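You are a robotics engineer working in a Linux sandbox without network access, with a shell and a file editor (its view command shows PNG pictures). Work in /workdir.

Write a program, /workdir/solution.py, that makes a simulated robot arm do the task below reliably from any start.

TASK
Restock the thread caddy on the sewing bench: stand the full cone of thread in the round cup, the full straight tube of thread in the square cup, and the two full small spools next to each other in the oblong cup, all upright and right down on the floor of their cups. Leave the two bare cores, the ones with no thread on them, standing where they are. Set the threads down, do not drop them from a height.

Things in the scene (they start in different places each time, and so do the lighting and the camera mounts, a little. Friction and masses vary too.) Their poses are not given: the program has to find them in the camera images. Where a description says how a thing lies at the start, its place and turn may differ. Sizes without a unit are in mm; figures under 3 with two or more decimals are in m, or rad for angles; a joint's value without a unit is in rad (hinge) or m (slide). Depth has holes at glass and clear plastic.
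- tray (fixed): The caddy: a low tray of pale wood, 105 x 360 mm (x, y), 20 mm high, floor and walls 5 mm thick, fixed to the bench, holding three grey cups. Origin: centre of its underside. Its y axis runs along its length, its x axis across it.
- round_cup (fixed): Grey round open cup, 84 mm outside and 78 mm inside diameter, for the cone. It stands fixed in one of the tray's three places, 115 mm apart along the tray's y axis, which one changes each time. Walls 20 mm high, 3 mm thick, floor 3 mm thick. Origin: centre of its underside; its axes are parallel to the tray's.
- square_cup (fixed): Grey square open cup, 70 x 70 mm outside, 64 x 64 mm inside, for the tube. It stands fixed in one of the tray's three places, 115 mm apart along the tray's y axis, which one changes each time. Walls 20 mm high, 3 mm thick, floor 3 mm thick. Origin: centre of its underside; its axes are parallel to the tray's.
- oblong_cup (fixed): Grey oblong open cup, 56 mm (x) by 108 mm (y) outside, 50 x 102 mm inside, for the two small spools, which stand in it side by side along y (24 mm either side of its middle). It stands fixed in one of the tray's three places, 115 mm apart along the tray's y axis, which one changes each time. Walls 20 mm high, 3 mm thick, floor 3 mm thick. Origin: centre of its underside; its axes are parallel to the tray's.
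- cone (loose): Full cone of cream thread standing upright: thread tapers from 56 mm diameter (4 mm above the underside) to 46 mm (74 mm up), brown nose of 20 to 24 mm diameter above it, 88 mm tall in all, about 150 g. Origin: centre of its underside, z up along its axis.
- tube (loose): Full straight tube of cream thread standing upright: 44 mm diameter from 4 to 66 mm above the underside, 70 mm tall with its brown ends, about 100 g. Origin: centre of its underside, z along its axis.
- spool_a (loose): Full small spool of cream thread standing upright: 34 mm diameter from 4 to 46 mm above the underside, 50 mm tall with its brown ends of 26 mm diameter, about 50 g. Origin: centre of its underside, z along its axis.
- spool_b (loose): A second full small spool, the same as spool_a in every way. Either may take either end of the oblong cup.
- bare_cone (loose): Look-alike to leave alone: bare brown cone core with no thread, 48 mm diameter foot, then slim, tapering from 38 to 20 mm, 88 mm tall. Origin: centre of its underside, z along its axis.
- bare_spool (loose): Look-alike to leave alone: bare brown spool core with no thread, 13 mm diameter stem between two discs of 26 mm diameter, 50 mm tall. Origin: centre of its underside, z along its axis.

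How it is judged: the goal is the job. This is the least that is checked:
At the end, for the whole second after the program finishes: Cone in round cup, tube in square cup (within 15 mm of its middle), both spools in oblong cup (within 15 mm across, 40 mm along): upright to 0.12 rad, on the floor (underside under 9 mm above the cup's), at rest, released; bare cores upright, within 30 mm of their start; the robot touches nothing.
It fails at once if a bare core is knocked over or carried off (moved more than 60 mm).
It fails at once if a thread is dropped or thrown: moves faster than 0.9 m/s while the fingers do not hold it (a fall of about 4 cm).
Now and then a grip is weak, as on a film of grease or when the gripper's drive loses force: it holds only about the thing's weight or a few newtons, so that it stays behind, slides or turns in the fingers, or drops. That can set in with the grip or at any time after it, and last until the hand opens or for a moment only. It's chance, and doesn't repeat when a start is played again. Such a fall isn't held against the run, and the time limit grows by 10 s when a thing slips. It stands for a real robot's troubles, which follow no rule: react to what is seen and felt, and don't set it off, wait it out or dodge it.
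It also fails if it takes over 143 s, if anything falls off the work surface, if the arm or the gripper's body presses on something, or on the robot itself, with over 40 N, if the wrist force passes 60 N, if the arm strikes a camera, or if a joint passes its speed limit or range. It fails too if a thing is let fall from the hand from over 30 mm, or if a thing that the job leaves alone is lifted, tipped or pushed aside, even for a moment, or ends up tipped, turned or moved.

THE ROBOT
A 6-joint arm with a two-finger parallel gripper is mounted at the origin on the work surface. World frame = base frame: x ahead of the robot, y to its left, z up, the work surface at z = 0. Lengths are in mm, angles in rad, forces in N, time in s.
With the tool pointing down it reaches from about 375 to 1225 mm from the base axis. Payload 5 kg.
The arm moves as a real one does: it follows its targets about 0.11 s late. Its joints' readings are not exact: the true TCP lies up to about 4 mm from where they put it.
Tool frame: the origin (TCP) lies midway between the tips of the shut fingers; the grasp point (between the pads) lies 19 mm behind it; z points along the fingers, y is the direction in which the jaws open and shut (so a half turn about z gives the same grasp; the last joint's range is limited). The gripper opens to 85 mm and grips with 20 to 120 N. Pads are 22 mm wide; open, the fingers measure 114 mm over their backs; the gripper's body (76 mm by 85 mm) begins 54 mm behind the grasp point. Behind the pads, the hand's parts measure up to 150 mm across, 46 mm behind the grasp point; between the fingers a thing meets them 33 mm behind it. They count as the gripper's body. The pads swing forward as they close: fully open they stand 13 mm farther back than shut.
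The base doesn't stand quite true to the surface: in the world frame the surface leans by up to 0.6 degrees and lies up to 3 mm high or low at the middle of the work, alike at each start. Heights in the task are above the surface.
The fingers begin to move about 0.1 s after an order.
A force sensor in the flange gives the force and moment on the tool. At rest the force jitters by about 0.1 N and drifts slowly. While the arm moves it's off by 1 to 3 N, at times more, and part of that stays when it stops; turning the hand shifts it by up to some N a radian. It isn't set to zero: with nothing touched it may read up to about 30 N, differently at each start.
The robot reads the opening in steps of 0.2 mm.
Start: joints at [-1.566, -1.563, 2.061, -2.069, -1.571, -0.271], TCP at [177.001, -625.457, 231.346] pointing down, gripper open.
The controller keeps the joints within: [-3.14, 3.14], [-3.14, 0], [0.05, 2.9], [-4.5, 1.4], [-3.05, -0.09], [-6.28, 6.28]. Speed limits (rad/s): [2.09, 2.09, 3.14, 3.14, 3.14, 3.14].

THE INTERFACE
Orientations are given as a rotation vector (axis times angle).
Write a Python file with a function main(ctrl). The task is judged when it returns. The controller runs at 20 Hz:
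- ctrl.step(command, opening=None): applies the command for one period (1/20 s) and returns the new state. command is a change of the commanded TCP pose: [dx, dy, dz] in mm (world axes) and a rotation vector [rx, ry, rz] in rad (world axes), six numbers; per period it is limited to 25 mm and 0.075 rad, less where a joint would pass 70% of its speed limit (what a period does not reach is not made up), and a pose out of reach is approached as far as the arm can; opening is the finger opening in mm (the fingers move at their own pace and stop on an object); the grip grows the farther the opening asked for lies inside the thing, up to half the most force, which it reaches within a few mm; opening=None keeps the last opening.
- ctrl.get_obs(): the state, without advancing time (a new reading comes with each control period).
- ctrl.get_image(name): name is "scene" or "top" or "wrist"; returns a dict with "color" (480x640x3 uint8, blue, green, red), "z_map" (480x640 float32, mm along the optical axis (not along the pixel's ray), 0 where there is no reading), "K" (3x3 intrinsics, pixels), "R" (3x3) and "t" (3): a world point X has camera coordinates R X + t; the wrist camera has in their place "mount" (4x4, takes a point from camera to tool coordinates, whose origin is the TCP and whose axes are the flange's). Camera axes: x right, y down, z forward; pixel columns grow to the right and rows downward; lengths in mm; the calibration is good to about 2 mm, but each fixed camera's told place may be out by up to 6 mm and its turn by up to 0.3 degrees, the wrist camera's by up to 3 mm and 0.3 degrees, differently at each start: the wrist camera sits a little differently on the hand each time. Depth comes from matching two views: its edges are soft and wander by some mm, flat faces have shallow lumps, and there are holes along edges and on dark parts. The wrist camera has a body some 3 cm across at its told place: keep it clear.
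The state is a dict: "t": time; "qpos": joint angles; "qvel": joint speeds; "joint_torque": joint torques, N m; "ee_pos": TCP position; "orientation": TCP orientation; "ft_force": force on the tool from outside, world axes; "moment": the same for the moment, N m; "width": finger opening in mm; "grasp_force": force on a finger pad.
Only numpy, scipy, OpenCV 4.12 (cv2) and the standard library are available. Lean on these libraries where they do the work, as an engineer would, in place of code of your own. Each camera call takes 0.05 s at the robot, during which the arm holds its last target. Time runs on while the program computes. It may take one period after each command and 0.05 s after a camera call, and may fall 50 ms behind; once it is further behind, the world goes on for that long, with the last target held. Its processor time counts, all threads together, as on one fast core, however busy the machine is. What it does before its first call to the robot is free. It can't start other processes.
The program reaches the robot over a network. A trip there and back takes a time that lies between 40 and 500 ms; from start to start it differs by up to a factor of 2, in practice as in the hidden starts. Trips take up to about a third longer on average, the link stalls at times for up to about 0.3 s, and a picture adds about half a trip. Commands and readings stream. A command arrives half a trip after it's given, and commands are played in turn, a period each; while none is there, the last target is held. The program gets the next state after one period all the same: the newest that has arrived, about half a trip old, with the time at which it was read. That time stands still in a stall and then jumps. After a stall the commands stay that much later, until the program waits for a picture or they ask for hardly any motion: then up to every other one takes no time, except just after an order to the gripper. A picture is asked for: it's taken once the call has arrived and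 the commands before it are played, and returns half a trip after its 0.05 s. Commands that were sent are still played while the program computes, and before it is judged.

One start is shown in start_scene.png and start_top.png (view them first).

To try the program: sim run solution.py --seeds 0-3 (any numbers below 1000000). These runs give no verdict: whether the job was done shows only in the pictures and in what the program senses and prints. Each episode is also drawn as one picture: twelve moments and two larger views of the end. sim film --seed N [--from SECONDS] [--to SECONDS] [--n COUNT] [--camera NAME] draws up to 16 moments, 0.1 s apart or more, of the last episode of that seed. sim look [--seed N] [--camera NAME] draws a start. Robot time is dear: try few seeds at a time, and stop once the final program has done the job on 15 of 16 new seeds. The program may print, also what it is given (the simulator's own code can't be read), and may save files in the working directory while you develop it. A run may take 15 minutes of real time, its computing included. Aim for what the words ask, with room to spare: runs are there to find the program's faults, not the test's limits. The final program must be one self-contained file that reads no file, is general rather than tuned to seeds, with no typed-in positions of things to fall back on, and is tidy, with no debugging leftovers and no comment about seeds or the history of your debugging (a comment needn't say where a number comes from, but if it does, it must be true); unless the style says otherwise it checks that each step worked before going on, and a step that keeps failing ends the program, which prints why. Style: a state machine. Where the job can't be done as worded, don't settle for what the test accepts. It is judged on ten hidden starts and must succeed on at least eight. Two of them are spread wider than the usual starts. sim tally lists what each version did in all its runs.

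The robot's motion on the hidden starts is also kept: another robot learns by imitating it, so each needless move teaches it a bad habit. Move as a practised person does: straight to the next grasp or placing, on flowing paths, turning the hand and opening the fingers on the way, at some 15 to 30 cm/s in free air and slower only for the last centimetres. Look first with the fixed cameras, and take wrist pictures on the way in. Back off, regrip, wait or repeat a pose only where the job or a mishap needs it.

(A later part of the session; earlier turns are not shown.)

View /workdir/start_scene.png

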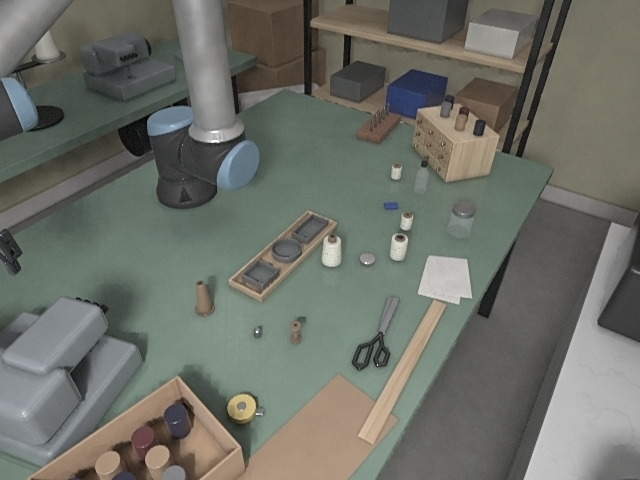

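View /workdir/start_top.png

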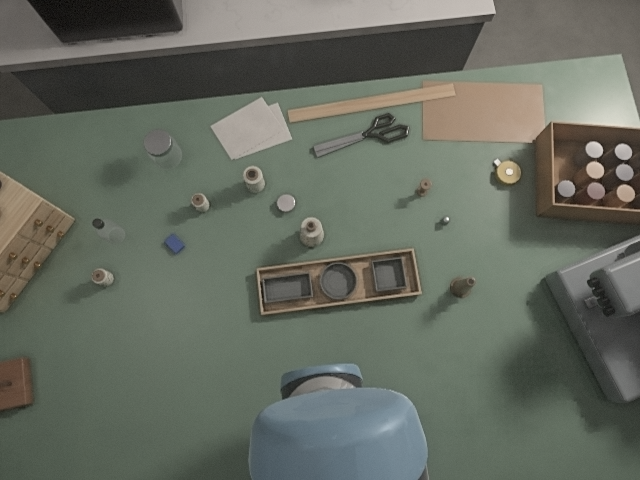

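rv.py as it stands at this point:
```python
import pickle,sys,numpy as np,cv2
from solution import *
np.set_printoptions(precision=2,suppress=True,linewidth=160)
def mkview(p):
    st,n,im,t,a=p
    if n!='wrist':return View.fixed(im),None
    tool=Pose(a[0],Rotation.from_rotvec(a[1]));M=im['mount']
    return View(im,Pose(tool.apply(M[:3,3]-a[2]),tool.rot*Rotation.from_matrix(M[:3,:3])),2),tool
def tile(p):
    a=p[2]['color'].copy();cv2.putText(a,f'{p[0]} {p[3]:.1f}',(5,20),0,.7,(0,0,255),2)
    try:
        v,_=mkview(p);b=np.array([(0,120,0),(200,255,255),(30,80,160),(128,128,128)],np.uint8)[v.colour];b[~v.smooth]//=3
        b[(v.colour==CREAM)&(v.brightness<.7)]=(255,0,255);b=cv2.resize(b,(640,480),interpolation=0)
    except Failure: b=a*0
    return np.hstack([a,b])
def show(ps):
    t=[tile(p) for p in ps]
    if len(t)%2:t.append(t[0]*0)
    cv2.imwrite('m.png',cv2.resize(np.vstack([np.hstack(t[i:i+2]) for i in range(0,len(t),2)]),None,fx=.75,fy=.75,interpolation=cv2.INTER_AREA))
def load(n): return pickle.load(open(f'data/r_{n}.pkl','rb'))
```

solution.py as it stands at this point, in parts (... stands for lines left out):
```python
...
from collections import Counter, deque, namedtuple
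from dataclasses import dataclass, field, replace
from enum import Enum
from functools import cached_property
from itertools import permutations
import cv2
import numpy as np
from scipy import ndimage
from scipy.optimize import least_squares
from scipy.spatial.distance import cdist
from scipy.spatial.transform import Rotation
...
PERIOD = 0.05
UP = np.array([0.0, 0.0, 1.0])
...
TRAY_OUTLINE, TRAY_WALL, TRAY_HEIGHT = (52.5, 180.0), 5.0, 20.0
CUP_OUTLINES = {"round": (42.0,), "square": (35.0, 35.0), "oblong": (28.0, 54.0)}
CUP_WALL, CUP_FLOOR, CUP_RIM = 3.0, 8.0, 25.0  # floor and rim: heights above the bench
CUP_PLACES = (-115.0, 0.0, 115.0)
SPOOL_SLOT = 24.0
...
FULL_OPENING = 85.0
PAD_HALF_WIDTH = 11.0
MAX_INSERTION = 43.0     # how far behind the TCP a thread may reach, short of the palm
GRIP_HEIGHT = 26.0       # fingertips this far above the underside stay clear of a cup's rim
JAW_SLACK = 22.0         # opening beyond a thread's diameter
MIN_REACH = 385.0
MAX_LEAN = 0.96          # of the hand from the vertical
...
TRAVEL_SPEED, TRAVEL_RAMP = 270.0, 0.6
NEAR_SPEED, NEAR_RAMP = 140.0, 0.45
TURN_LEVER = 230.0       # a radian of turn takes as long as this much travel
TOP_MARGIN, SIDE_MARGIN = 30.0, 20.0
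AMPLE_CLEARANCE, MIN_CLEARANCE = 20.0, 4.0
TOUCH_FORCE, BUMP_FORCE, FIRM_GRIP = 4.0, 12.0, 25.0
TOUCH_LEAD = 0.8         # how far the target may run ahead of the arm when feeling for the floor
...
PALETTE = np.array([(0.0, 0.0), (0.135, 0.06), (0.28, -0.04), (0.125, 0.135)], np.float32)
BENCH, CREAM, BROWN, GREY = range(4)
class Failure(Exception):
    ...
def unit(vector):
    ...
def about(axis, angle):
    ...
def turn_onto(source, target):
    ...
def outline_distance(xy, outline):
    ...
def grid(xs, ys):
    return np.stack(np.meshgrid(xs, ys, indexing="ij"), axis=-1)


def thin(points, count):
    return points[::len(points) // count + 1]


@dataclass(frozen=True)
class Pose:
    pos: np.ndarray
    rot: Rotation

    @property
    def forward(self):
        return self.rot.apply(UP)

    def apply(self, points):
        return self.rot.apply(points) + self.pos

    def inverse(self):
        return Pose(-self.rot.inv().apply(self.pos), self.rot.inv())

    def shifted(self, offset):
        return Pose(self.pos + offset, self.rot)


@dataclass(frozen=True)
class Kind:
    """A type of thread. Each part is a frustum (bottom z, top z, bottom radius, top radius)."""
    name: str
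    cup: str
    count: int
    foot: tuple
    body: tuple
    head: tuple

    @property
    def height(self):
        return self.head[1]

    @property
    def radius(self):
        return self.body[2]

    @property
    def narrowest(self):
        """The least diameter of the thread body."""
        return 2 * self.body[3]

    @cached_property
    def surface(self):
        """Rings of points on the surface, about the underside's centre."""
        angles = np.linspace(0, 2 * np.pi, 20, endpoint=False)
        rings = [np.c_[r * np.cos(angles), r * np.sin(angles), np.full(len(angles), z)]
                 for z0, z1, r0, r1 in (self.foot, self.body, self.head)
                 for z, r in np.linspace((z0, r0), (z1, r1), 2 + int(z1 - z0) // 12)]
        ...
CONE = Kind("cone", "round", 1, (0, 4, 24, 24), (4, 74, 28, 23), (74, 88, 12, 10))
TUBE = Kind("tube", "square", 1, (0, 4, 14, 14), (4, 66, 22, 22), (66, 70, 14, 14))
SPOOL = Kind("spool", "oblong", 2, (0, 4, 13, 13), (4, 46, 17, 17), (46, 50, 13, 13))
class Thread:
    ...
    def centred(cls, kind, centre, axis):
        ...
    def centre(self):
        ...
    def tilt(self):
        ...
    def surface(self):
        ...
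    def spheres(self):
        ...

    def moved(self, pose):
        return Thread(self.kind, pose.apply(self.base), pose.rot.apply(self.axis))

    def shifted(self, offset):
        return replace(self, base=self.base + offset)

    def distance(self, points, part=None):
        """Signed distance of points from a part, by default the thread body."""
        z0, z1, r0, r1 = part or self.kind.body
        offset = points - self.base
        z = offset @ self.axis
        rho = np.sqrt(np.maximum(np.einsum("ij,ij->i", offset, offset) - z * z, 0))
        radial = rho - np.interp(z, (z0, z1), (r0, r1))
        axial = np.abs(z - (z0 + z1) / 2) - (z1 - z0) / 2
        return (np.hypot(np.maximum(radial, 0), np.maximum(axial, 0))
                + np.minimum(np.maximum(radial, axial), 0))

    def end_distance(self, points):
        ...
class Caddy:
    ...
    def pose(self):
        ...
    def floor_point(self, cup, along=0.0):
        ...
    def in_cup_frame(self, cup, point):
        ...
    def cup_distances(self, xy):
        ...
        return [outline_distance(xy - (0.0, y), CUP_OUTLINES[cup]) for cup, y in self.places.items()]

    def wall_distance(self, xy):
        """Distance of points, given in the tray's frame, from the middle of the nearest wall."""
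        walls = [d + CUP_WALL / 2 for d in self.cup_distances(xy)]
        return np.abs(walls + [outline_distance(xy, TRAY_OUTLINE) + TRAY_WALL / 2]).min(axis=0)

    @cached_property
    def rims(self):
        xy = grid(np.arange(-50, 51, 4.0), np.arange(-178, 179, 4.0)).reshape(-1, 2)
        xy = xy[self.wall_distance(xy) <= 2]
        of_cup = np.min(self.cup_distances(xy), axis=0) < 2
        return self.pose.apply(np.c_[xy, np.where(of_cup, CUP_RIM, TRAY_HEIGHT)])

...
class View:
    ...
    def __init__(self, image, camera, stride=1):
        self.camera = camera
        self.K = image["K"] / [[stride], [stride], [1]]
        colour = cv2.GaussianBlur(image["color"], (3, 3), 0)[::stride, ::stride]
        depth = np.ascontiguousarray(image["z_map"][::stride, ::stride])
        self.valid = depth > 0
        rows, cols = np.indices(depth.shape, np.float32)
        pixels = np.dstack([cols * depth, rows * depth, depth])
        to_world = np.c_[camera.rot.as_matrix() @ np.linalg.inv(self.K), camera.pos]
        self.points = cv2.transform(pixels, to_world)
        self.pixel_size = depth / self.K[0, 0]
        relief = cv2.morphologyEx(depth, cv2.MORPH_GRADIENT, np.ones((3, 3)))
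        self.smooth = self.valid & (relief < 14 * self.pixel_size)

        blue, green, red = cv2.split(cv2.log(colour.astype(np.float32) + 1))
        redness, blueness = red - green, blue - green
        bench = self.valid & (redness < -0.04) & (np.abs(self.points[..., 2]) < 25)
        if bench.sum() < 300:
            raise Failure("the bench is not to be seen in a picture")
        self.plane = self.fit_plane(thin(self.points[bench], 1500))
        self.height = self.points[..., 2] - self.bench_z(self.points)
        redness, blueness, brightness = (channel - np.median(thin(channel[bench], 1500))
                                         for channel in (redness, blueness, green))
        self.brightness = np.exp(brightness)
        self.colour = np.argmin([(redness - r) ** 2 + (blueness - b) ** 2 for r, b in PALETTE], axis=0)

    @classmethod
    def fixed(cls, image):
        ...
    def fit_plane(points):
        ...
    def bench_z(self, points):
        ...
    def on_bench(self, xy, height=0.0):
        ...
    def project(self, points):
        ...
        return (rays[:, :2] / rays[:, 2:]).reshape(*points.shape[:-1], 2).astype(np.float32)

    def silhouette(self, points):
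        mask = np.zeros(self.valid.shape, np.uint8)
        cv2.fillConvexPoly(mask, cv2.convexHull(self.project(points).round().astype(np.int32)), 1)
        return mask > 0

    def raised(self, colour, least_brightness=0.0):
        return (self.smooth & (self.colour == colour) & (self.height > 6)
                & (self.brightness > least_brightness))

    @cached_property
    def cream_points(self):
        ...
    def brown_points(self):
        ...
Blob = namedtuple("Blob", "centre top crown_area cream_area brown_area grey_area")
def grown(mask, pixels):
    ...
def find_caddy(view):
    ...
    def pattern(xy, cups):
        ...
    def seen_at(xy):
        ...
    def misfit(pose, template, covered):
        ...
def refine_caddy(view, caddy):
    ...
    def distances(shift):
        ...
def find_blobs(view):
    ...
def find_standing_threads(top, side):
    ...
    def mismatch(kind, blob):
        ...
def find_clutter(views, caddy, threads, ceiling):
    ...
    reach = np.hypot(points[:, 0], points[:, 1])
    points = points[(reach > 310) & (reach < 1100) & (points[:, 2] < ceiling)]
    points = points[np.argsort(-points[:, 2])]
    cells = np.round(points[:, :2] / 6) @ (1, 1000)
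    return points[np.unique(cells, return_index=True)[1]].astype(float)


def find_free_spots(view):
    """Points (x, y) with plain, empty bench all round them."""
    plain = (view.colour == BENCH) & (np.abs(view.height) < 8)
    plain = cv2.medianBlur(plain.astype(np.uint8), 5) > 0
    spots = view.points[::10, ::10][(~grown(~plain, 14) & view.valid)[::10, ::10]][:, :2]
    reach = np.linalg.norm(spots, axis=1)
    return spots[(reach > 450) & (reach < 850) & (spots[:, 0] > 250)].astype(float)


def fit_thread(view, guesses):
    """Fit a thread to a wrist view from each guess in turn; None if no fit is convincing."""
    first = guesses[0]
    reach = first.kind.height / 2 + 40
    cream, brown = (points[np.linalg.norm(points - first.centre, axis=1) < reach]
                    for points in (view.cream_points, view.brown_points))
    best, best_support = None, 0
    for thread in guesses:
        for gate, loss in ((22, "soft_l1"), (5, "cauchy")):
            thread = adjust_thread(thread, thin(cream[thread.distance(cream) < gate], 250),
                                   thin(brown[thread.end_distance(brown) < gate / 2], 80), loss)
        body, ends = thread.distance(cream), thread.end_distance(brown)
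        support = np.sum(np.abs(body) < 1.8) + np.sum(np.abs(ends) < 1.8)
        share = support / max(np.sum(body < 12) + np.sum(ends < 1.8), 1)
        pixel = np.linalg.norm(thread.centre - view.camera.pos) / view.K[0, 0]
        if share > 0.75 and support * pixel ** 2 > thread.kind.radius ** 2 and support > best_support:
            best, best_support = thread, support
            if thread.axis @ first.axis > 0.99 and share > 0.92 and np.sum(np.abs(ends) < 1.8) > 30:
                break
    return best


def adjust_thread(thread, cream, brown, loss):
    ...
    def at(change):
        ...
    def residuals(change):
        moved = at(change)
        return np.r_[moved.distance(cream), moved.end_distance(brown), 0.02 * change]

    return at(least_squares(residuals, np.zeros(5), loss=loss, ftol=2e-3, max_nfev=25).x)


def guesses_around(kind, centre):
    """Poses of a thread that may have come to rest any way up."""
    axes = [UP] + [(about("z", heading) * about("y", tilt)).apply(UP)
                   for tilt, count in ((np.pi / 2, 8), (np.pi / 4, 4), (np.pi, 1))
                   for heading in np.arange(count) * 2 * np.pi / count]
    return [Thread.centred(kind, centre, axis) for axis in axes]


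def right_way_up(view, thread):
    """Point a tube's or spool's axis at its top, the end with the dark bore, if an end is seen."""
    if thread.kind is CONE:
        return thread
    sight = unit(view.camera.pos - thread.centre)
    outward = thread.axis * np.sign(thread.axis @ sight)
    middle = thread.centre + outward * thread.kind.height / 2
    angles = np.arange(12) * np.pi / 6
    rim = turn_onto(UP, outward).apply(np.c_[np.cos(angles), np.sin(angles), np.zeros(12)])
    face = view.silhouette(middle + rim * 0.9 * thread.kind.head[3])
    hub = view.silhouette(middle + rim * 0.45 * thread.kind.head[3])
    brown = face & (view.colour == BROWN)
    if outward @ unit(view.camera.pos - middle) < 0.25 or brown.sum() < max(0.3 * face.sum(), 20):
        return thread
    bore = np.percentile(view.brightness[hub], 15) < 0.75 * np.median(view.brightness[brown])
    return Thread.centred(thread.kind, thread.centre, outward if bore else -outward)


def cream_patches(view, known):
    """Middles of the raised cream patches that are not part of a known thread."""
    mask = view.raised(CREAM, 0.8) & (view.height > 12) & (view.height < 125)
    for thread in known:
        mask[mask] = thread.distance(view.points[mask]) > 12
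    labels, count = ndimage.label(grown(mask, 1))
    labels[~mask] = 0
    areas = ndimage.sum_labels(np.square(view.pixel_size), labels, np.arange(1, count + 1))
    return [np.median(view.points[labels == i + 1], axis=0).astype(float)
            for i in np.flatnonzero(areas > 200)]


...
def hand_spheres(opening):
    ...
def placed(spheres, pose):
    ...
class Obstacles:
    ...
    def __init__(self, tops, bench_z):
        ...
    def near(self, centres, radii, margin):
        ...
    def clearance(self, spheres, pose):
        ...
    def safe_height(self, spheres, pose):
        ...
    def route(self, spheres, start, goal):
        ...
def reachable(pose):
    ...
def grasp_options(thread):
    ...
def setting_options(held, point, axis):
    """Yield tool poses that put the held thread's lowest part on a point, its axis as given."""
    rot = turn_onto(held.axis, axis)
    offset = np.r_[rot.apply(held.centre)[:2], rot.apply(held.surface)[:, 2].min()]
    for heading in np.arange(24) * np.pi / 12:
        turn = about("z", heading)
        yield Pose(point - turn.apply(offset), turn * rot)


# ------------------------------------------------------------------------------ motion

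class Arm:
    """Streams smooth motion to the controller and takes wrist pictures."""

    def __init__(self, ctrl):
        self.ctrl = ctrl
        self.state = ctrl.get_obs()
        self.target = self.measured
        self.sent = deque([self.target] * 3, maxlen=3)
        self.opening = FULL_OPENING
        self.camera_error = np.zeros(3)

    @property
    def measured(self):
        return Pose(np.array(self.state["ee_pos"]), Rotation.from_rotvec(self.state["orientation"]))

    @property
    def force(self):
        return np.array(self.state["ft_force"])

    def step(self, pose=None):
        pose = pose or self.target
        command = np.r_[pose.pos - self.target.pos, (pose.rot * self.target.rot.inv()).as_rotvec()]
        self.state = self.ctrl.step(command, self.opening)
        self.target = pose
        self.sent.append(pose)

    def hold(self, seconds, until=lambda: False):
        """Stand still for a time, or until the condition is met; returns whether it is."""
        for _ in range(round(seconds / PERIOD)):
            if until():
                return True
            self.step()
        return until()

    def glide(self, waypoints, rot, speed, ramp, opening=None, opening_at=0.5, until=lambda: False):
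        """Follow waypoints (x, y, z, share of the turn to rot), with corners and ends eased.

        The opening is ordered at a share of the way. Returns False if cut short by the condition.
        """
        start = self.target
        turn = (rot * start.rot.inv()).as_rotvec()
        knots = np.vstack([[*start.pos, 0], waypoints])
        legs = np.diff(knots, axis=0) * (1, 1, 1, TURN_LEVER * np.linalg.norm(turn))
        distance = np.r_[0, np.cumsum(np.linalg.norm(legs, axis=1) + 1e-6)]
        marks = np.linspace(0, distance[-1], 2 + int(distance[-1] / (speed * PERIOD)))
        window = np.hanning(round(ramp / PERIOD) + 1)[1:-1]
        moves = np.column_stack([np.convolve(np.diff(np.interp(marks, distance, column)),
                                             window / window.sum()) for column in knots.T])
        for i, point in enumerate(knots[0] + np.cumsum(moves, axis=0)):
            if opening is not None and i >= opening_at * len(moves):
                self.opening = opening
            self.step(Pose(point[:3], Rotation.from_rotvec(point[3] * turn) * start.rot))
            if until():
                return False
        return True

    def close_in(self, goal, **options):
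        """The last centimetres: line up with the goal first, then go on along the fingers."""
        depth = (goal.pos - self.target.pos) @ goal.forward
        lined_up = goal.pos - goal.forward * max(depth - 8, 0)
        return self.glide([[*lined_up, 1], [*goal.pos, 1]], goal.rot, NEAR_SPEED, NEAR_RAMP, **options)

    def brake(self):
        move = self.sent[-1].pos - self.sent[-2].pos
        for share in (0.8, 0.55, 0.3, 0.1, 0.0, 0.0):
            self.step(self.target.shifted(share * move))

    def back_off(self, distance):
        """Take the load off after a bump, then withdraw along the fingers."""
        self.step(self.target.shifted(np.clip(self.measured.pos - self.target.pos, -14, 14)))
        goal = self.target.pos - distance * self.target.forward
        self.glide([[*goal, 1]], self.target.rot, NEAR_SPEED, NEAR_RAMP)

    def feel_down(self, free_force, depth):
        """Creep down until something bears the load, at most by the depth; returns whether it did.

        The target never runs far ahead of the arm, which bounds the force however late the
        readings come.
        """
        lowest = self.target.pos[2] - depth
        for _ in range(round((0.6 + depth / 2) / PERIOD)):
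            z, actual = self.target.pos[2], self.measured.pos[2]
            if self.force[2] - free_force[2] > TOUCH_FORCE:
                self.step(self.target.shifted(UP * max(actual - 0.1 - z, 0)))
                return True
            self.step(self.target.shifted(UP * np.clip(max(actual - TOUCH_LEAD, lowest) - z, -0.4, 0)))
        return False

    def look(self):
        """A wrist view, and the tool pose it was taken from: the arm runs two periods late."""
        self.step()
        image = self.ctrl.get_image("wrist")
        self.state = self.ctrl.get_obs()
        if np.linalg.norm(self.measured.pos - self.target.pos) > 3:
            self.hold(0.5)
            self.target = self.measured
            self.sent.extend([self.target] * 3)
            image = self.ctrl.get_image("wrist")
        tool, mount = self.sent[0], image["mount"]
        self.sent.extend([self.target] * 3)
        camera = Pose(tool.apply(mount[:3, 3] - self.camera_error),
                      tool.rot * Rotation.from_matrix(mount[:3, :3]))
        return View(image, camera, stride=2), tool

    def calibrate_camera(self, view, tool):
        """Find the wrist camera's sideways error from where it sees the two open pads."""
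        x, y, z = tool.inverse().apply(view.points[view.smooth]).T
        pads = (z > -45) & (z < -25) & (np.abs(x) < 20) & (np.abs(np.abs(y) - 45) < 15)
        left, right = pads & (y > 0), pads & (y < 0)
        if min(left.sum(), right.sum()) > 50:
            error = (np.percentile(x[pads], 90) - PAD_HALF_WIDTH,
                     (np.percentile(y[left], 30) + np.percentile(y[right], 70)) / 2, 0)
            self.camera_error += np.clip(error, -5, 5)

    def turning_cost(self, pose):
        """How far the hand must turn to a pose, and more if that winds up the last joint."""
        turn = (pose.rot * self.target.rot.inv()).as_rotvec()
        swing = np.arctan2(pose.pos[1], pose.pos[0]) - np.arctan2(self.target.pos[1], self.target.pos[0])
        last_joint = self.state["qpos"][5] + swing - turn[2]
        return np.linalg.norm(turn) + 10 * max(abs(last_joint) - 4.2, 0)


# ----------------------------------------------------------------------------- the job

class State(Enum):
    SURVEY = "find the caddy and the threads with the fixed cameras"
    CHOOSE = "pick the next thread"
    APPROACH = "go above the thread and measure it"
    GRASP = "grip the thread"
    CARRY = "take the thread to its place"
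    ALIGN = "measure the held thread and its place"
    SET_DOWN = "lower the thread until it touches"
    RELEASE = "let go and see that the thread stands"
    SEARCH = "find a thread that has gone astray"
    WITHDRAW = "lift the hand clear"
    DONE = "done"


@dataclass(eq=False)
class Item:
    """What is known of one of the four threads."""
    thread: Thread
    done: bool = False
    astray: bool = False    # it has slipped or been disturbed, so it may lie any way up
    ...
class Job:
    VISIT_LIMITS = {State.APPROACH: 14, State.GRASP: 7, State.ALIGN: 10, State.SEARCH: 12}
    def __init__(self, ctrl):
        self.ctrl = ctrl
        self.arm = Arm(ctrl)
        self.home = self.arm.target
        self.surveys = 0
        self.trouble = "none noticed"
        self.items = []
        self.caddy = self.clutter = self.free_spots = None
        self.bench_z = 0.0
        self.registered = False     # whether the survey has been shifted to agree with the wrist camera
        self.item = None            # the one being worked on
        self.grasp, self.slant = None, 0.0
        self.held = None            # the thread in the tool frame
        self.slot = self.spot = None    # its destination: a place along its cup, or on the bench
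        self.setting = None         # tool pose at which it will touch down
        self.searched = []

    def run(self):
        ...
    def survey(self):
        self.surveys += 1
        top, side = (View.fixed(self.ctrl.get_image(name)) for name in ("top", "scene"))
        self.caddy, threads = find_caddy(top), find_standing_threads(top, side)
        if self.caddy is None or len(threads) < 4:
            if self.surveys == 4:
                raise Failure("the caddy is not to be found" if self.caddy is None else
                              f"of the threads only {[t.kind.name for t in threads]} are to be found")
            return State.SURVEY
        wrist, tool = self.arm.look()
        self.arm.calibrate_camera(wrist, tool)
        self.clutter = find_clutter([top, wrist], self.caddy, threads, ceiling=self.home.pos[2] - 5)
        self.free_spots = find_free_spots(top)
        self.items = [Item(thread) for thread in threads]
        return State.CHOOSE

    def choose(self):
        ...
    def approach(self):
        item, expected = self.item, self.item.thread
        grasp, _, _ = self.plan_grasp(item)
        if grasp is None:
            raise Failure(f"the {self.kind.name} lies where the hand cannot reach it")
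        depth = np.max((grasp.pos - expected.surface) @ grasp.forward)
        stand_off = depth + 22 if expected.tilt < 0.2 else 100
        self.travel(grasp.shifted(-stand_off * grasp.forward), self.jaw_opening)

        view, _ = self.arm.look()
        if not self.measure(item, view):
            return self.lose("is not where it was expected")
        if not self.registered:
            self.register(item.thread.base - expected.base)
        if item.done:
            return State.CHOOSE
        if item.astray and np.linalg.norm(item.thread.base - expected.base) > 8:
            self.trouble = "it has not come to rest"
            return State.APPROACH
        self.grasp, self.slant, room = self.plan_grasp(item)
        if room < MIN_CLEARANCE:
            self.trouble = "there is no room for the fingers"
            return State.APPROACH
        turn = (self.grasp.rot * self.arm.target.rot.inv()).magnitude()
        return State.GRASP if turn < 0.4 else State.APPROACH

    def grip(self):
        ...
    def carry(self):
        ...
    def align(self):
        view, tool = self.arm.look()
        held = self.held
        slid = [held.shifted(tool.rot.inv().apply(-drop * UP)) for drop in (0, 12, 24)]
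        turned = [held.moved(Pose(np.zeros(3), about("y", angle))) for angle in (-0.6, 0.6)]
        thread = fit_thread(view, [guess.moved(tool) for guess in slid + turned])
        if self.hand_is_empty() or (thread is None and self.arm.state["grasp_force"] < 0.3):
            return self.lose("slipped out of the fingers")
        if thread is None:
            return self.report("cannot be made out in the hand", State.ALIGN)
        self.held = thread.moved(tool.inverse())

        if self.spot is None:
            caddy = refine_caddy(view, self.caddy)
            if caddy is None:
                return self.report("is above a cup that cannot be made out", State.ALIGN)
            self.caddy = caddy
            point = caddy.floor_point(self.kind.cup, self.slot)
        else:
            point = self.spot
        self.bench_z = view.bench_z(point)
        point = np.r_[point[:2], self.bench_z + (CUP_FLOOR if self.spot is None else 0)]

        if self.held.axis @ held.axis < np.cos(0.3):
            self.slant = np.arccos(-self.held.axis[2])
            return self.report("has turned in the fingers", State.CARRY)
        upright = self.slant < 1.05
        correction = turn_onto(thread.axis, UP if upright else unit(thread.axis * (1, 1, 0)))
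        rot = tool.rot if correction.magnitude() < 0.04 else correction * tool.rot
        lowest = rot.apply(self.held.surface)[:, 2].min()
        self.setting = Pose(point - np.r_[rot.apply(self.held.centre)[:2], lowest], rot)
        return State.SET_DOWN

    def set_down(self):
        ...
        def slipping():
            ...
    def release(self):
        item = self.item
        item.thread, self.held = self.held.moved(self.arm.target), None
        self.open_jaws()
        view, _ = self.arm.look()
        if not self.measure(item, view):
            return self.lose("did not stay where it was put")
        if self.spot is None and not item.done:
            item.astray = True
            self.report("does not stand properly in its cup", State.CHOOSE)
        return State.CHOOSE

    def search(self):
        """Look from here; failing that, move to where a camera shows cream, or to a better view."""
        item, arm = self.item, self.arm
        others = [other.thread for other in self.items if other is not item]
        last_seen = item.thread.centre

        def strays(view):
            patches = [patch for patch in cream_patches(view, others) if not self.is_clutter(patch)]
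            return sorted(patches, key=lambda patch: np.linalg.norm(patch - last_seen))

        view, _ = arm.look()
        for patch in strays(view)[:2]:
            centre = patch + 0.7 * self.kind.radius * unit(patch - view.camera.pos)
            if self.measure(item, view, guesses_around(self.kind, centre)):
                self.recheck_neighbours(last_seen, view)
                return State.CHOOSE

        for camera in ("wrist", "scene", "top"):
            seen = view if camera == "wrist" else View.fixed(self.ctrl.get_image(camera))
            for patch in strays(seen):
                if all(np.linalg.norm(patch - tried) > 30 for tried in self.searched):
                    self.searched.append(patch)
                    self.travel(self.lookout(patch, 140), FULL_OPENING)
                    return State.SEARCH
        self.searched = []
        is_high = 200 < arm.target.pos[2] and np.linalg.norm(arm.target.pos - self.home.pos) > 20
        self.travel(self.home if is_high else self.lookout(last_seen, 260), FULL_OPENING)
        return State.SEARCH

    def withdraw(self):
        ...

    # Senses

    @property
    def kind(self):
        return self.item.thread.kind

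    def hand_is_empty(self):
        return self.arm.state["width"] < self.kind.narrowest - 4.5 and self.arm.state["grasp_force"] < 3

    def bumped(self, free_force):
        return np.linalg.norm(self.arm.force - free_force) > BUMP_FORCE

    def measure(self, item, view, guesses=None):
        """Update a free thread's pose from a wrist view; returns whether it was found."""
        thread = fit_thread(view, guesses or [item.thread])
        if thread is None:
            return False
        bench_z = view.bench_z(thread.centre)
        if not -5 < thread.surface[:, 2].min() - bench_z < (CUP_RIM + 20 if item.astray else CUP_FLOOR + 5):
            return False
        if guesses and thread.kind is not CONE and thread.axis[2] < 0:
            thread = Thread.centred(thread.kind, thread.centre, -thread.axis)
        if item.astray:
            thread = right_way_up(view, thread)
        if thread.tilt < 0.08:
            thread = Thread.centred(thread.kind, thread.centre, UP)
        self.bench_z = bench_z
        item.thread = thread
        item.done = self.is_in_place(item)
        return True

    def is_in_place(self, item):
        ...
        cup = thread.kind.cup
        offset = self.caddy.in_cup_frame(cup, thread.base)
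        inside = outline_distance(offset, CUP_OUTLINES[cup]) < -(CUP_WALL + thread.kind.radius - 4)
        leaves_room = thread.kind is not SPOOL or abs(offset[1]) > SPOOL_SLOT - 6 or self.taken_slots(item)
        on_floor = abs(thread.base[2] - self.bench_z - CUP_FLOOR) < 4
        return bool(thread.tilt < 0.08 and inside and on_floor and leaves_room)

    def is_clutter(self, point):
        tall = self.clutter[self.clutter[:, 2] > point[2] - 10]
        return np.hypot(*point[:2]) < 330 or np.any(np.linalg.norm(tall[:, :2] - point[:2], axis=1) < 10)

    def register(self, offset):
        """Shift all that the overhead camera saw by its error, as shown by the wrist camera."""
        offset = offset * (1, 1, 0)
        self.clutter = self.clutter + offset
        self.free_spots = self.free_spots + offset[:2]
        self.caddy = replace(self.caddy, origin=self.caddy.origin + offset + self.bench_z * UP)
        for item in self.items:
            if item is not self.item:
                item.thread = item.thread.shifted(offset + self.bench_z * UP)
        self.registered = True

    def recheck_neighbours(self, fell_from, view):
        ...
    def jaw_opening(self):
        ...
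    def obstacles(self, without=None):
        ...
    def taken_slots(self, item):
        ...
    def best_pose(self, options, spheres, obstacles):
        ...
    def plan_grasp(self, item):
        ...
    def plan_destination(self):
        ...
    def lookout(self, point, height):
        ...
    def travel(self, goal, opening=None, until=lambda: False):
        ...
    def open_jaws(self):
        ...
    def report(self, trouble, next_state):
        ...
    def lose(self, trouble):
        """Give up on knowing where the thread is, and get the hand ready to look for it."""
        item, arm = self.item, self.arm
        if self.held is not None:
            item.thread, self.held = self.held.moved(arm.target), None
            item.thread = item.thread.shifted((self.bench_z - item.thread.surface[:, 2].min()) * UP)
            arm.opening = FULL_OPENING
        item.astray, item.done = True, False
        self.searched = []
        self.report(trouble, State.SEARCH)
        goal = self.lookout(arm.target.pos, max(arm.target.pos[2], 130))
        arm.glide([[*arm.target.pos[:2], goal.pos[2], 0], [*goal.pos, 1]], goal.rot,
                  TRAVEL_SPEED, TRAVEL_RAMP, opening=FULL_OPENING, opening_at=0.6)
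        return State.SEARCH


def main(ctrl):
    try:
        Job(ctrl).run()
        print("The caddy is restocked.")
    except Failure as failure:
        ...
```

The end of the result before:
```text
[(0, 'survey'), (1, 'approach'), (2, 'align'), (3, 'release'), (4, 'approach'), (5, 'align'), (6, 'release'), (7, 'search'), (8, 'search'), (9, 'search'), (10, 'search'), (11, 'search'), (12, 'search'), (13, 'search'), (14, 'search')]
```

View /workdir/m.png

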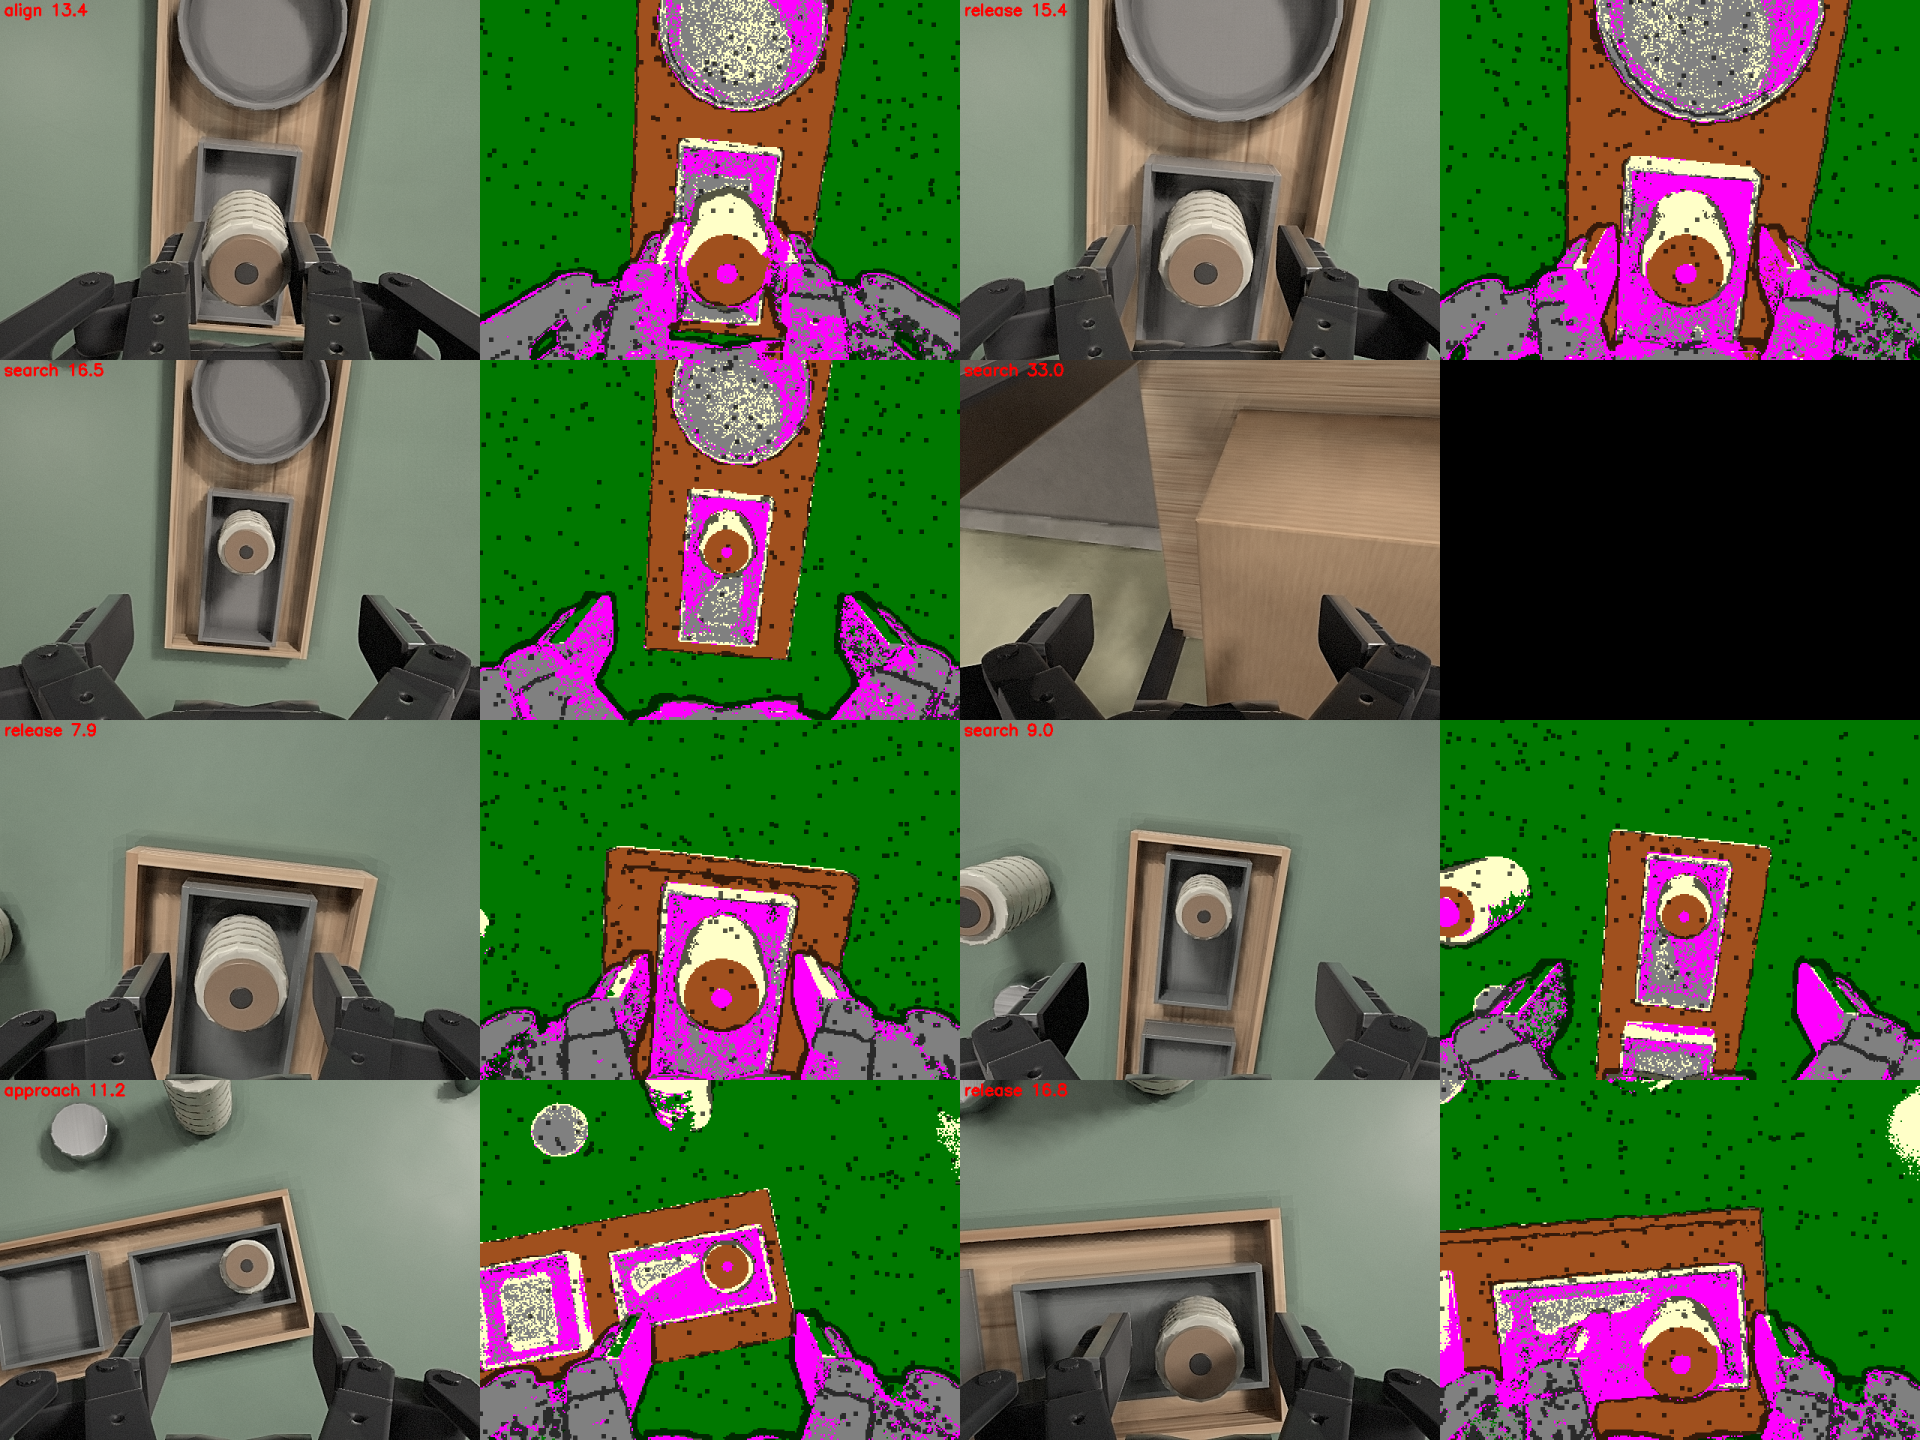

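```bash
cd /workdir; cat > ed.py <<'E'
s=open('solution.py').read()
def rep(a,b,n=1):
    global s
    assert s.count(a)==n,(s.count(a),a)
    s=s.replace(a,b)
def between(a,b,new):
    global s
    i=s.index(a);j=s.index(b,i);s=s[:i]+new+s[j:]
def save(): open('solution.py','w').write(s)
E
python3 - <<'E'
from ed import *
between('''    def distance(self, points, part=None):''','''@dataclass(frozen=True)
class Caddy''','''    def distance(self, points, ends_only=False):
        """Signed distance of points from the thread's surface, or from its brown ends alone."""
        kind = self.kind
        offset = points - self.base
        z = offset @ self.axis
        rho = np.sqrt(np.maximum(np.einsum("ij,ij->i", offset, offset) - z * z, 0))
        distances = []
        for z0, z1, r0, r1 in (kind.foot, kind.head) + (() if ends_only else (kind.body,)):
            radial = rho - np.interp(z, (z0, z1), (r0, r1))
            axial = np.abs(z - (z0 + z1) / 2) - (z1 - z0) / 2
            distances.append(np.hypot(np.maximum(radial, 0), np.maximum(axial, 0))
                             + np.minimum(np.maximum(radial, axial), 0))
        return np.min(distances, axis=0)


''')
rep('''    @cached_property
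    def rims(self):''','''    def contains(self, points, slack):
        """Which points are part of the caddy's floors or walls."""
        local = self.pose.inverse().apply(points)
        on_wall = (self.wall_distance(local[:, :2]) < 2 + slack) & (local[:, 2] < CUP_RIM + slack)
        return (outline_distance(local, TRAY_OUTLINE) < slack) & (on_wall | (local[:, 2] < CUP_FLOOR + slack))

    @cached_property
    def rims(self):''')
rep('''        self.valid = depth > 0
''','''        self.depth, self.valid = depth, depth > 0
''')
rep('''        redness, blueness, brightness = (channel - np.median(thin(channel[bench], 1500))
                                         for channel in (redness, blueness, green))
        self.brightness = np.exp(brightness)
        self.colour = np.argmin([(redness - r) ** 2 + (blueness - b) ** 2 for r, b in PALETTE], axis=0)
''','''        redness, blueness, brightness = (channel - np.median(thin(channel[bench], 1500))
                                         for channel in (redness, blueness, green))
        self.redness, self.brightness = redness, np.exp(brightness)
        self.colour = np.argmin([(redness - r) ** 2 + (blueness - b) ** 2 for r, b in PALETTE], axis=0)
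        self.loose = self.smooth & (self.height > 6) & (self.height < 330)
''')
between("    def raised(self, colour","Blob = ",'''    def hide(self, is_known):
        """Leave out of the loose points those that a test puts down to something known."""
        if self.loose.any():
            self.loose[self.loose] = ~is_known(self.points[self.loose].astype(float))

    def sees_through(self, points):
        """The share of the points in view that have nothing in front of them."""
        cols, rows = self.project(points).round().astype(int).T
        inside = (rows >= 0) & (rows < self.depth.shape[0]) & (cols >= 0) & (cols < self.depth.shape[1])
        depths = self.camera.inverse().apply(points)[inside, 2]
        return np.sum(self.depth[rows[inside], cols[inside]] > depths + 2) / max(inside.sum(), 1)


''')
between("def fit_thread(","def guesses_around",'''def fit_thread(view, guesses, others):
    """Fit a thread to a wrist view from each guess in turn; None if no fit is convincing.

    A convincing fit explains most points near it, and the camera does not see through it.
    """
    first, kind = guesses[0], guesses[0].kind
    usable = view.loose & (view.colour != GREY) & (view.brightness > 0.3)
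    points, is_brown = view.points[usable].astype(float), view.colour[usable] == BROWN
    keep = np.linalg.norm(points - first.centre, axis=1) < kind.height / 2 + 40
    for other in others:
        keep[keep] = other.distance(points[keep]) > 4
    pale, brown = points[keep & ~is_brown], points[keep & is_brown]

    best, best_score = None, 0
    for thread in guesses:
        for gate, loss in ((22, "soft_l1"), (5, "cauchy")):
            thread = adjust_thread(thread, thin(pale[thread.distance(pale) < gate], 250),
                                   thin(brown[thread.distance(brown, True) < gate / 2], 80), loss)
        body, ends = thread.distance(pale), thread.distance(brown, True)
        on_body, on_ends = np.sum(np.abs(body) < 1.8), np.sum(np.abs(ends) < 1.8)
        share = (on_body + on_ends) / max(np.sum(body < 10) + np.sum(ends < 5), 1)
        hollow = view.sees_through(thread.centre + 0.82 * (thread.surface - thread.centre))
        pixel_area = (np.linalg.norm(thread.centre - view.camera.pos) / view.K[0, 0]) ** 2
        score = (on_body + on_ends) * share * (1 - 3 * hollow)
        if share > 0.75 and hollow < 0.1 and on_body * pixel_area > 120 and score > best_score:
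            best, best_score = thread, score
            if thread.axis @ first.axis > 0.995 and share > 0.92 and hollow < 0.03 and on_ends > 30:
                break
    return best


def adjust_thread(thread, pale, brown, loss):
    """Least-squares pose of a thread from pale points on its body and brown ones on its ends."""
    if len(pale) < 20:
        return thread
    across = turn_onto(UP, thread.axis).as_matrix()[:, :2] / 30

    def at(change):
        return Thread.centred(thread.kind, thread.centre + change[:3],
                              unit(thread.axis + across @ change[3:]))

    def residuals(change):
        moved = at(change)
        return np.r_[moved.distance(pale), moved.distance(brown, True), 0.1 * change]

    return at(least_squares(residuals, np.zeros(5), loss=loss, ftol=2e-3, max_nfev=25).x)


''')
rep('''    bore = np.percentile(view.brightness[hub], 15) < 0.75 * np.median(view.brightness[brown])
''','''    tone = np.log(view.brightness) + 2 * view.redness
    bore = np.percentile(tone[hub], 15) < np.median(tone[brown]) - 0.25
''')
rep('''    mask = view.raised(CREAM, 0.8) & (view.height > 12) & (view.height < 125)
''','''    mask = view.loose & (view.colour == CREAM) & (view.brightness > 0.8) & (np.abs(view.height - 62) < 50)
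''')
between("def find_free_spots","def fit_thread",'''def find_open_bench(view, margin):
    """Points (x, y) within reach that have plain, empty bench for a margin of pixels round them."""
    plain = (view.colour == BENCH) & (np.abs(view.height) < 8)
    plain = cv2.medianBlur(plain.astype(np.uint8), 5) > 0
    spots = view.points[::10, ::10][(~grown(~plain, margin) & view.valid)[::10, ::10]][:, :2]
    reach = np.linalg.norm(spots, axis=1)
    return spots[(reach > 330) & (reach < 1050) & (spots[:, 0] > 150)].astype(float)


''')
rep('''        self.free_spots = find_free_spots(top)
''','''        self.open_bench, spots = find_open_bench(top, 1), find_open_bench(top, 14)
        self.free_spots = spots[(np.abs(np.linalg.norm(spots, axis=1) - 650) < 200) & (spots[:, 0] > 250)]
''')
rep("self.caddy = self.clutter = self.free_spots = None","self.caddy = self.clutter = self.open_bench = self.free_spots = None")
rep("view, _ = self.arm.look()","view, _ = self.look()",2)
rep("view, _ = arm.look()","view, _ = self.look()")
rep("view, tool = self.arm.look()\n        held","view, tool = self.look()\n        held")
rep("slid + turned])","slid + turned], self.others(self.item))")
rep("fit_thread(view, guesses or [item.thread])","fit_thread(view, guesses or [item.thread], self.others(item))")
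rep('''    def hand_is_empty(self):''','''    def others(self, item):
        return [other.thread for other in self.items if other is not item]

    def look(self):
        """A wrist view in which the hand and the caddy do not count as loose things."""
        view, tool = self.arm.look()
        half = self.arm.state["width"] / 2

        def is_hand(points):
            _, y, z = tool.inverse().apply(points).T
            return (z < -65) | ((z < 4) & (np.abs(y) > half - 1.5))

        view.hide(is_hand)
        view.hide(lambda points: self.caddy.contains(points, 4))
        return view, tool

    def hand_is_empty(self):''')
between("        item, arm = self.item, self.arm\n        others =","        self.searched = []\n        is_high",'''        item, arm = self.item, self.arm
        last_seen = item.thread.centre
        view, _ = self.look()
        for patch in self.strays(view, last_seen)[:2]:
            centre = patch + 0.7 * self.kind.radius * unit(patch - view.camera.pos)
            if self.measure(item, view, guesses_around(self.kind, centre)):
                self.clutter = self.clutter[item.thread.distance(self.clutter + self.bench_z * UP) > 8]
                self.recheck_neighbours(last_seen, view)
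                return State.CHOOSE

        for camera in ("wrist", "scene", "top"):
            if camera != "wrist":
                view = View.fixed(self.ctrl.get_image(camera))
                view.hide(lambda points: self.caddy.contains(points, 10))
            for patch in self.strays(view, last_seen):
                if all(np.linalg.norm(patch - tried) > 30 for tried in self.searched):
                    self.searched.append(patch)
                    self.travel(self.lookout(patch, 140), FULL_OPENING)
                    return State.SEARCH
''')
between("    def is_clutter(","    def register(",'''    def strays(self, view, last_seen):
        """Cream patches on the open bench that could be the missing thread, nearest first.

        Until a thread has been seen from close by, it may also be what was taken for clutter.
        """
        def plausible(patch):
            tall = self.clutter[self.clutter[:, 2] > max(patch[2] - 10, 25), :2]
            on_clutter = np.any(np.linalg.norm(tall - patch[:2], axis=1) < 10)
            return (np.linalg.norm(self.open_bench - patch[:2], axis=1).min() < 75
                    and not (on_clutter and self.item.confirmed))

        return sorted(filter(plausible, cream_patches(view, self.others(self.item))),
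                      key=lambda patch: np.linalg.norm(patch - last_seen))

''')
rep('''        item.thread = thread
        item.done =''','''        item.thread, item.confirmed = thread, True
        item.done =''')
rep('''    done: bool = False
''','''    confirmed: bool = False    # seen with the wrist camera
    done: bool = False
''')
rep("    astray: bool = False    # it","    astray: bool = False       # it")
rep('''            arm.opening = FULL_OPENING
        item.astray''','''            arm.opening = FULL_OPENING
        elif not item.confirmed:
            self.clutter = np.vstack([self.clutter, item.thread.surface])
        item.astray''')
import ed;ed.save()
E
cat > reg.py <<'E'
from rv import *
import solution as S,glob,time,types
def kindof(w): return min((CONE,TUBE,SPOOL),key=lambda k:abs(k.narrowest-w))
for n in sys.argv[1:]:
    log,pics=load(n);T=np.array([l[3]['t'] for l in log])
    c=find_caddy(View.fixed(pics[0][2]));th=find_standing_threads(View.fixed(pics[0][2]),View.fixed(pics[1][2]));k=None;print(n)
    for p in pics[3:]:
        if p[1]!='wrist':continue
        try:v,tool=mkview(p)
        except Failure: continue
        i=min(np.searchsorted(T,p[3]),len(T)-1);w=log[i][3]['width']
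        if p[0]=='align':
            k=kindof(w);c=refine_caddy(v,c) or c
        if p[0]=='approach':k=min((CONE,TUBE,SPOOL),key=lambda k:abs(2*k.radius+22-w))
        j=types.SimpleNamespace(arm=types.SimpleNamespace(look=lambda:(v,tool),state={'width':w}),caddy=c);t0=time.process_time();Job.look(j)
        if p[0]=='search':
            ps=cream_patches(v,[]);ps.sort(key=lambda q:np.linalg.norm(q-tool.pos))
            if not ps:print('  none');continue
            g=guesses_around(k,ps[0]+.7*k.radius*unit(ps[0]-v.camera.pos))
        else:
            g=[Thread(k,np.r_[tool.pos[:2],0] if p[0]=='approach' else tool.pos-UP*max(26,k.height-43),UP)]
        r=fit_thread(v,g,[]);dt=time.process_time()-t0
        if r is None: print('  ',p[0],k.name,'FAIL');continue
        use=v.loose&(v.colour!=GREY)&(v.brightness>.3);P=v.points[use].astype(float);b=v.colour[use]==BROWN
        body,ends=r.distance(P[~b]),r.distance(P[b],True)
        sh=((abs(body)<1.8).sum()+(abs(ends)<1.8).sum())/((body<10).sum()+(ends<5).sum())
        print('  ',p[0],k.name,round(dt,2),'share %.2f hollow %.2f'%(sh,v.sees_through(r.centre+.82*(r.surface-r.centre))),r.base-g[0].base,r.axis,'bore-up',right_way_up(v,r).axis[2]>0)
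E
OMP_NUM_THREADS=1 python3 reg.py 33385 37815 67312 79964
```

```text
33385
   approach tube 0.02 share 0.99 hollow 0.00 [ 6.84 -6.11 -1.38] [-0.02  0.01  1.  ] bore-up True
   align tube 0.02 share 1.00 hollow 0.00 [ 0.08  0.1  -0.39] [-0.01 -0.    1.  ] bore-up True
   release tube 0.02 share 1.00 hollow 0.00 [-0.24 -0.11 -0.26] [ 0. -0.  1.] bore-up True
   approach spool 0.02 share 1.00 hollow 0.00 [2.51 7.45 1.12] [-0.  0.  1.] bore-up True
   align spool 0.02 share 1.00 hollow 0.00 [0.03 0.6  0.13] [-0.01 -0.01  1.  ] bore-up True
   release spool 0.02 share 1.00 hollow 0.00 [0.46 0.57 0.25] [-0.01 -0.02  1.  ] bore-up True
   search spool 0.04 share 0.99 hollow 0.00 [ 1.76 10.7  -8.48] [-0.    0.01  1.  ] bore-up True
   search spool 0.03 share 0.99 hollow 0.00 [ 1.23 11.51 -7.09] [-0.02  0.    1.  ] bore-up True
   search spool 0.03 share 0.99 hollow 0.00 [ 2.04 11.32 -6.43] [-0.01 -0.01  1.  ] bore-up True
   search spool 0.03 share 1.00 hollow 0.00 [6.91 8.5  2.55] [-0.01 -0.    1.  ] bore-up True
   search spool FAIL
   search spool 0.04 share 0.99 hollow 0.00 [ 7.79  8.69 -5.19] [-0.03  0.    1.  ] bore-up True
37815
   approach spool 0.02 share 1.00 hollow 0.00 [ 5.76 -4.41 -0.28] [-0.    0.01  1.  ] bore-up True
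   align spool 0.02 share 1.00 hollow 0.00 [ 0.19  0.21 -0.29] [ 0. -0.  1.] bore-up True
   release spool 0.01 share 1.00 hollow 0.00 [ 0.4  -0.34 -0.28] [-0.01  0.01  1.  ] bore-up True
   search spool 0.03 share 0.99 hollow 0.00 [-0.05 11.95 -8.01] [-0.   -0.01  1.  ] bore-up True
   approach spool 0.05 share 0.99 hollow 0.00 [ 30.86 -12.14   9.32] [-0.04  0.05  1.  ] bore-up True
   align spool 0.04 share 1.00 hollow 0.00 [-12.98   5.25  -1.74] [ 0.25 -0.13  0.96] bore-up True
   release spool 0.03 share 1.00 hollow 0.00 [-6.98  2.18 -4.59] [-0.01  0.01  1.  ] bore-up True
   approach spool FAIL
   approach tube 0.02 share 1.00 hollow 0.00 [3.93 0.54 1.67] [-0.  0.  1.] bore-up True
   align tube 0.02 share 1.00 hollow 0.00 [ 0.13 -0.12 -0.32] [-0.  0.  1.] bore-up True
   release tube 0.03 share 1.00 hollow 0.00 [ 0.32  0.63 -0.19] [-0.   -0.01  1.  ] bore-up True
   approach spool 0.04 share 1.00 hollow 0.00 [2.33 4.89 3.22] [-0.01  0.    1.  ] bore-up True
   align spool 0.03 share 1.00 hollow 0.00 [-0.12  0.03 -0.03] [0. 0. 1.] bore-up True
   release spool 0.01 share 1.00 hollow 0.00 [0.13 0.19 2.66] [ 0.01 -0.01  1.  ] bore-up True
   approach cone 0.03 share 0.99 hollow 0.00 [3.44 9.31 4.8 ] [-0.   -0.01  1.  ] bore-up True
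   align cone 0.03 share 1.00 hollow 0.00 [ 0.13  0.08 -0.88] [-0.   -0.01  1.  ] bore-up True
   release cone 0.03 share 1.00 hollow 0.00 [ 0.29  0.2  -0.69] [-0.   -0.01  1.  ] bore-up True
67312
   approach spool 0.03 share 0.87 hollow 0.00 [ 8.03 -2.83  0.23] [-0.    0.06  1.  ] bore-up True
   align spool 0.02 share 0.88 hollow 0.00 [ 0.14 -0.48  0.04] [-0.01  0.02  1.  ] bore-up True
   release spool 0.02 share 0.89 hollow 0.00 [ 0.02 -0.65  0.07] [-0.01  0.03  1.  ] bore-up True
   approach cone 0.03 share 1.00 hollow 0.00 [ 5.19  1.64 -0.37] [-0.01  0.    1.  ] bore-up True
   align cone 0.02 share 1.00 hollow 0.00 [ 0.37  0.27 -0.29] [-0.01 -0.    1.  ] bore-up True
   release cone 0.02 share 1.00 hollow 0.00 [ 0.65  0.51 -0.14] [-0.01 -0.01  1.  ] bore-up True
   approach tube 0.02 share 1.00 hollow 0.00 [ 2.38 -4.99 -2.87] [-0.01 -0.    1.  ] bore-up True
   align tube 0.02 share 1.00 hollow 0.00 [0.21 0.21 0.08] [-0.01 -0.    1.  ] bore-up True
   release tube 0.01 share 1.00 hollow 0.00 [0.39 0.35 0.1 ] [-0.01 -0.01  1.  ] bore-up True
   approach spool 0.02 share 1.00 hollow 0.00 [0.1  1.26 0.85] [-0.   -0.01  1.  ] bore-up True
   search spool 0.38 share 0.87 hollow 0.00 [ 0.57  2.81 -8.8 ] [-0.01 -0.01  1.  ] bore-up True
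   approach spool 0.02 share 1.00 hollow 0.00 [1.02 0.72 0.93] [-0.   -0.01  1.  ] bore-up True
   align spool 0.02 share 1.00 hollow 0.00 [ 0.1  -0.31 -0.07] [-0.   -0.01  1.  ] bore-up True
   release spool 0.02 share 1.00 hollow 0.00 [ 0.28 -0.57  0.01] [0. 0. 1.] bore-up True
79964
   approach spool 0.03 share 1.00 hollow 0.00 [ 3.36 -3.79  0.64] [-0.02 -0.02  1.  ] bore-up True
   align spool 0.02 share 1.00 hollow 0.00 [0.13 0.24 0.02] [-0.01 -0.01  1.  ] bore-up True
   release spool 0.02 share 1.00 hollow 0.00 [-0.83  0.53  0.14] [ 0.02 -0.02  1.  ] bore-up True
   approach cone 0.03 share 0.99 hollow 0.00 [9.   5.85 3.87] [-0. -0.  1.] bore-up True
   align cone 0.02 share 1.00 hollow 0.00 [ 0.41  0.59 -0.44] [-0.01 -0.01  1.  ] bore-up True
   release cone 0.02 share 1.00 hollow 0.00 [ 0.58  0.32 -0.42] [-0. -0.  1.] bore-up True
   approach spool 0.03 share 1.00 hollow 0.00 [5.26 6.05 5.37] [-0.02 -0.    1.  ] bore-up True
   align spool 0.02 share 1.00 hollow 0.00 [-0.04  0.12 -0.17] [-0.   -0.01  1.  ] bore-up True
   release spool 0.02 share 1.00 hollow 0.00 [ 0.6   0.06 -0.08] [-0.01 -0.02  1.  ] bore-up True
   approach tube 0.03 share 0.99 hollow 0.00 [8.47 2.67 4.19] [-0.01  0.    1.  ] bore-up True
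   align tube 0.02 share 1.00 hollow 0.00 [ 0.33  0.83 -0.05] [-0.01 -0.01  1.  ] bore-up True
   release tube 0.02 share 1.00 hollow 0.00 [0.37 0.63 0.06] [-0.01 -0.01  1.  ] bore-up True
```

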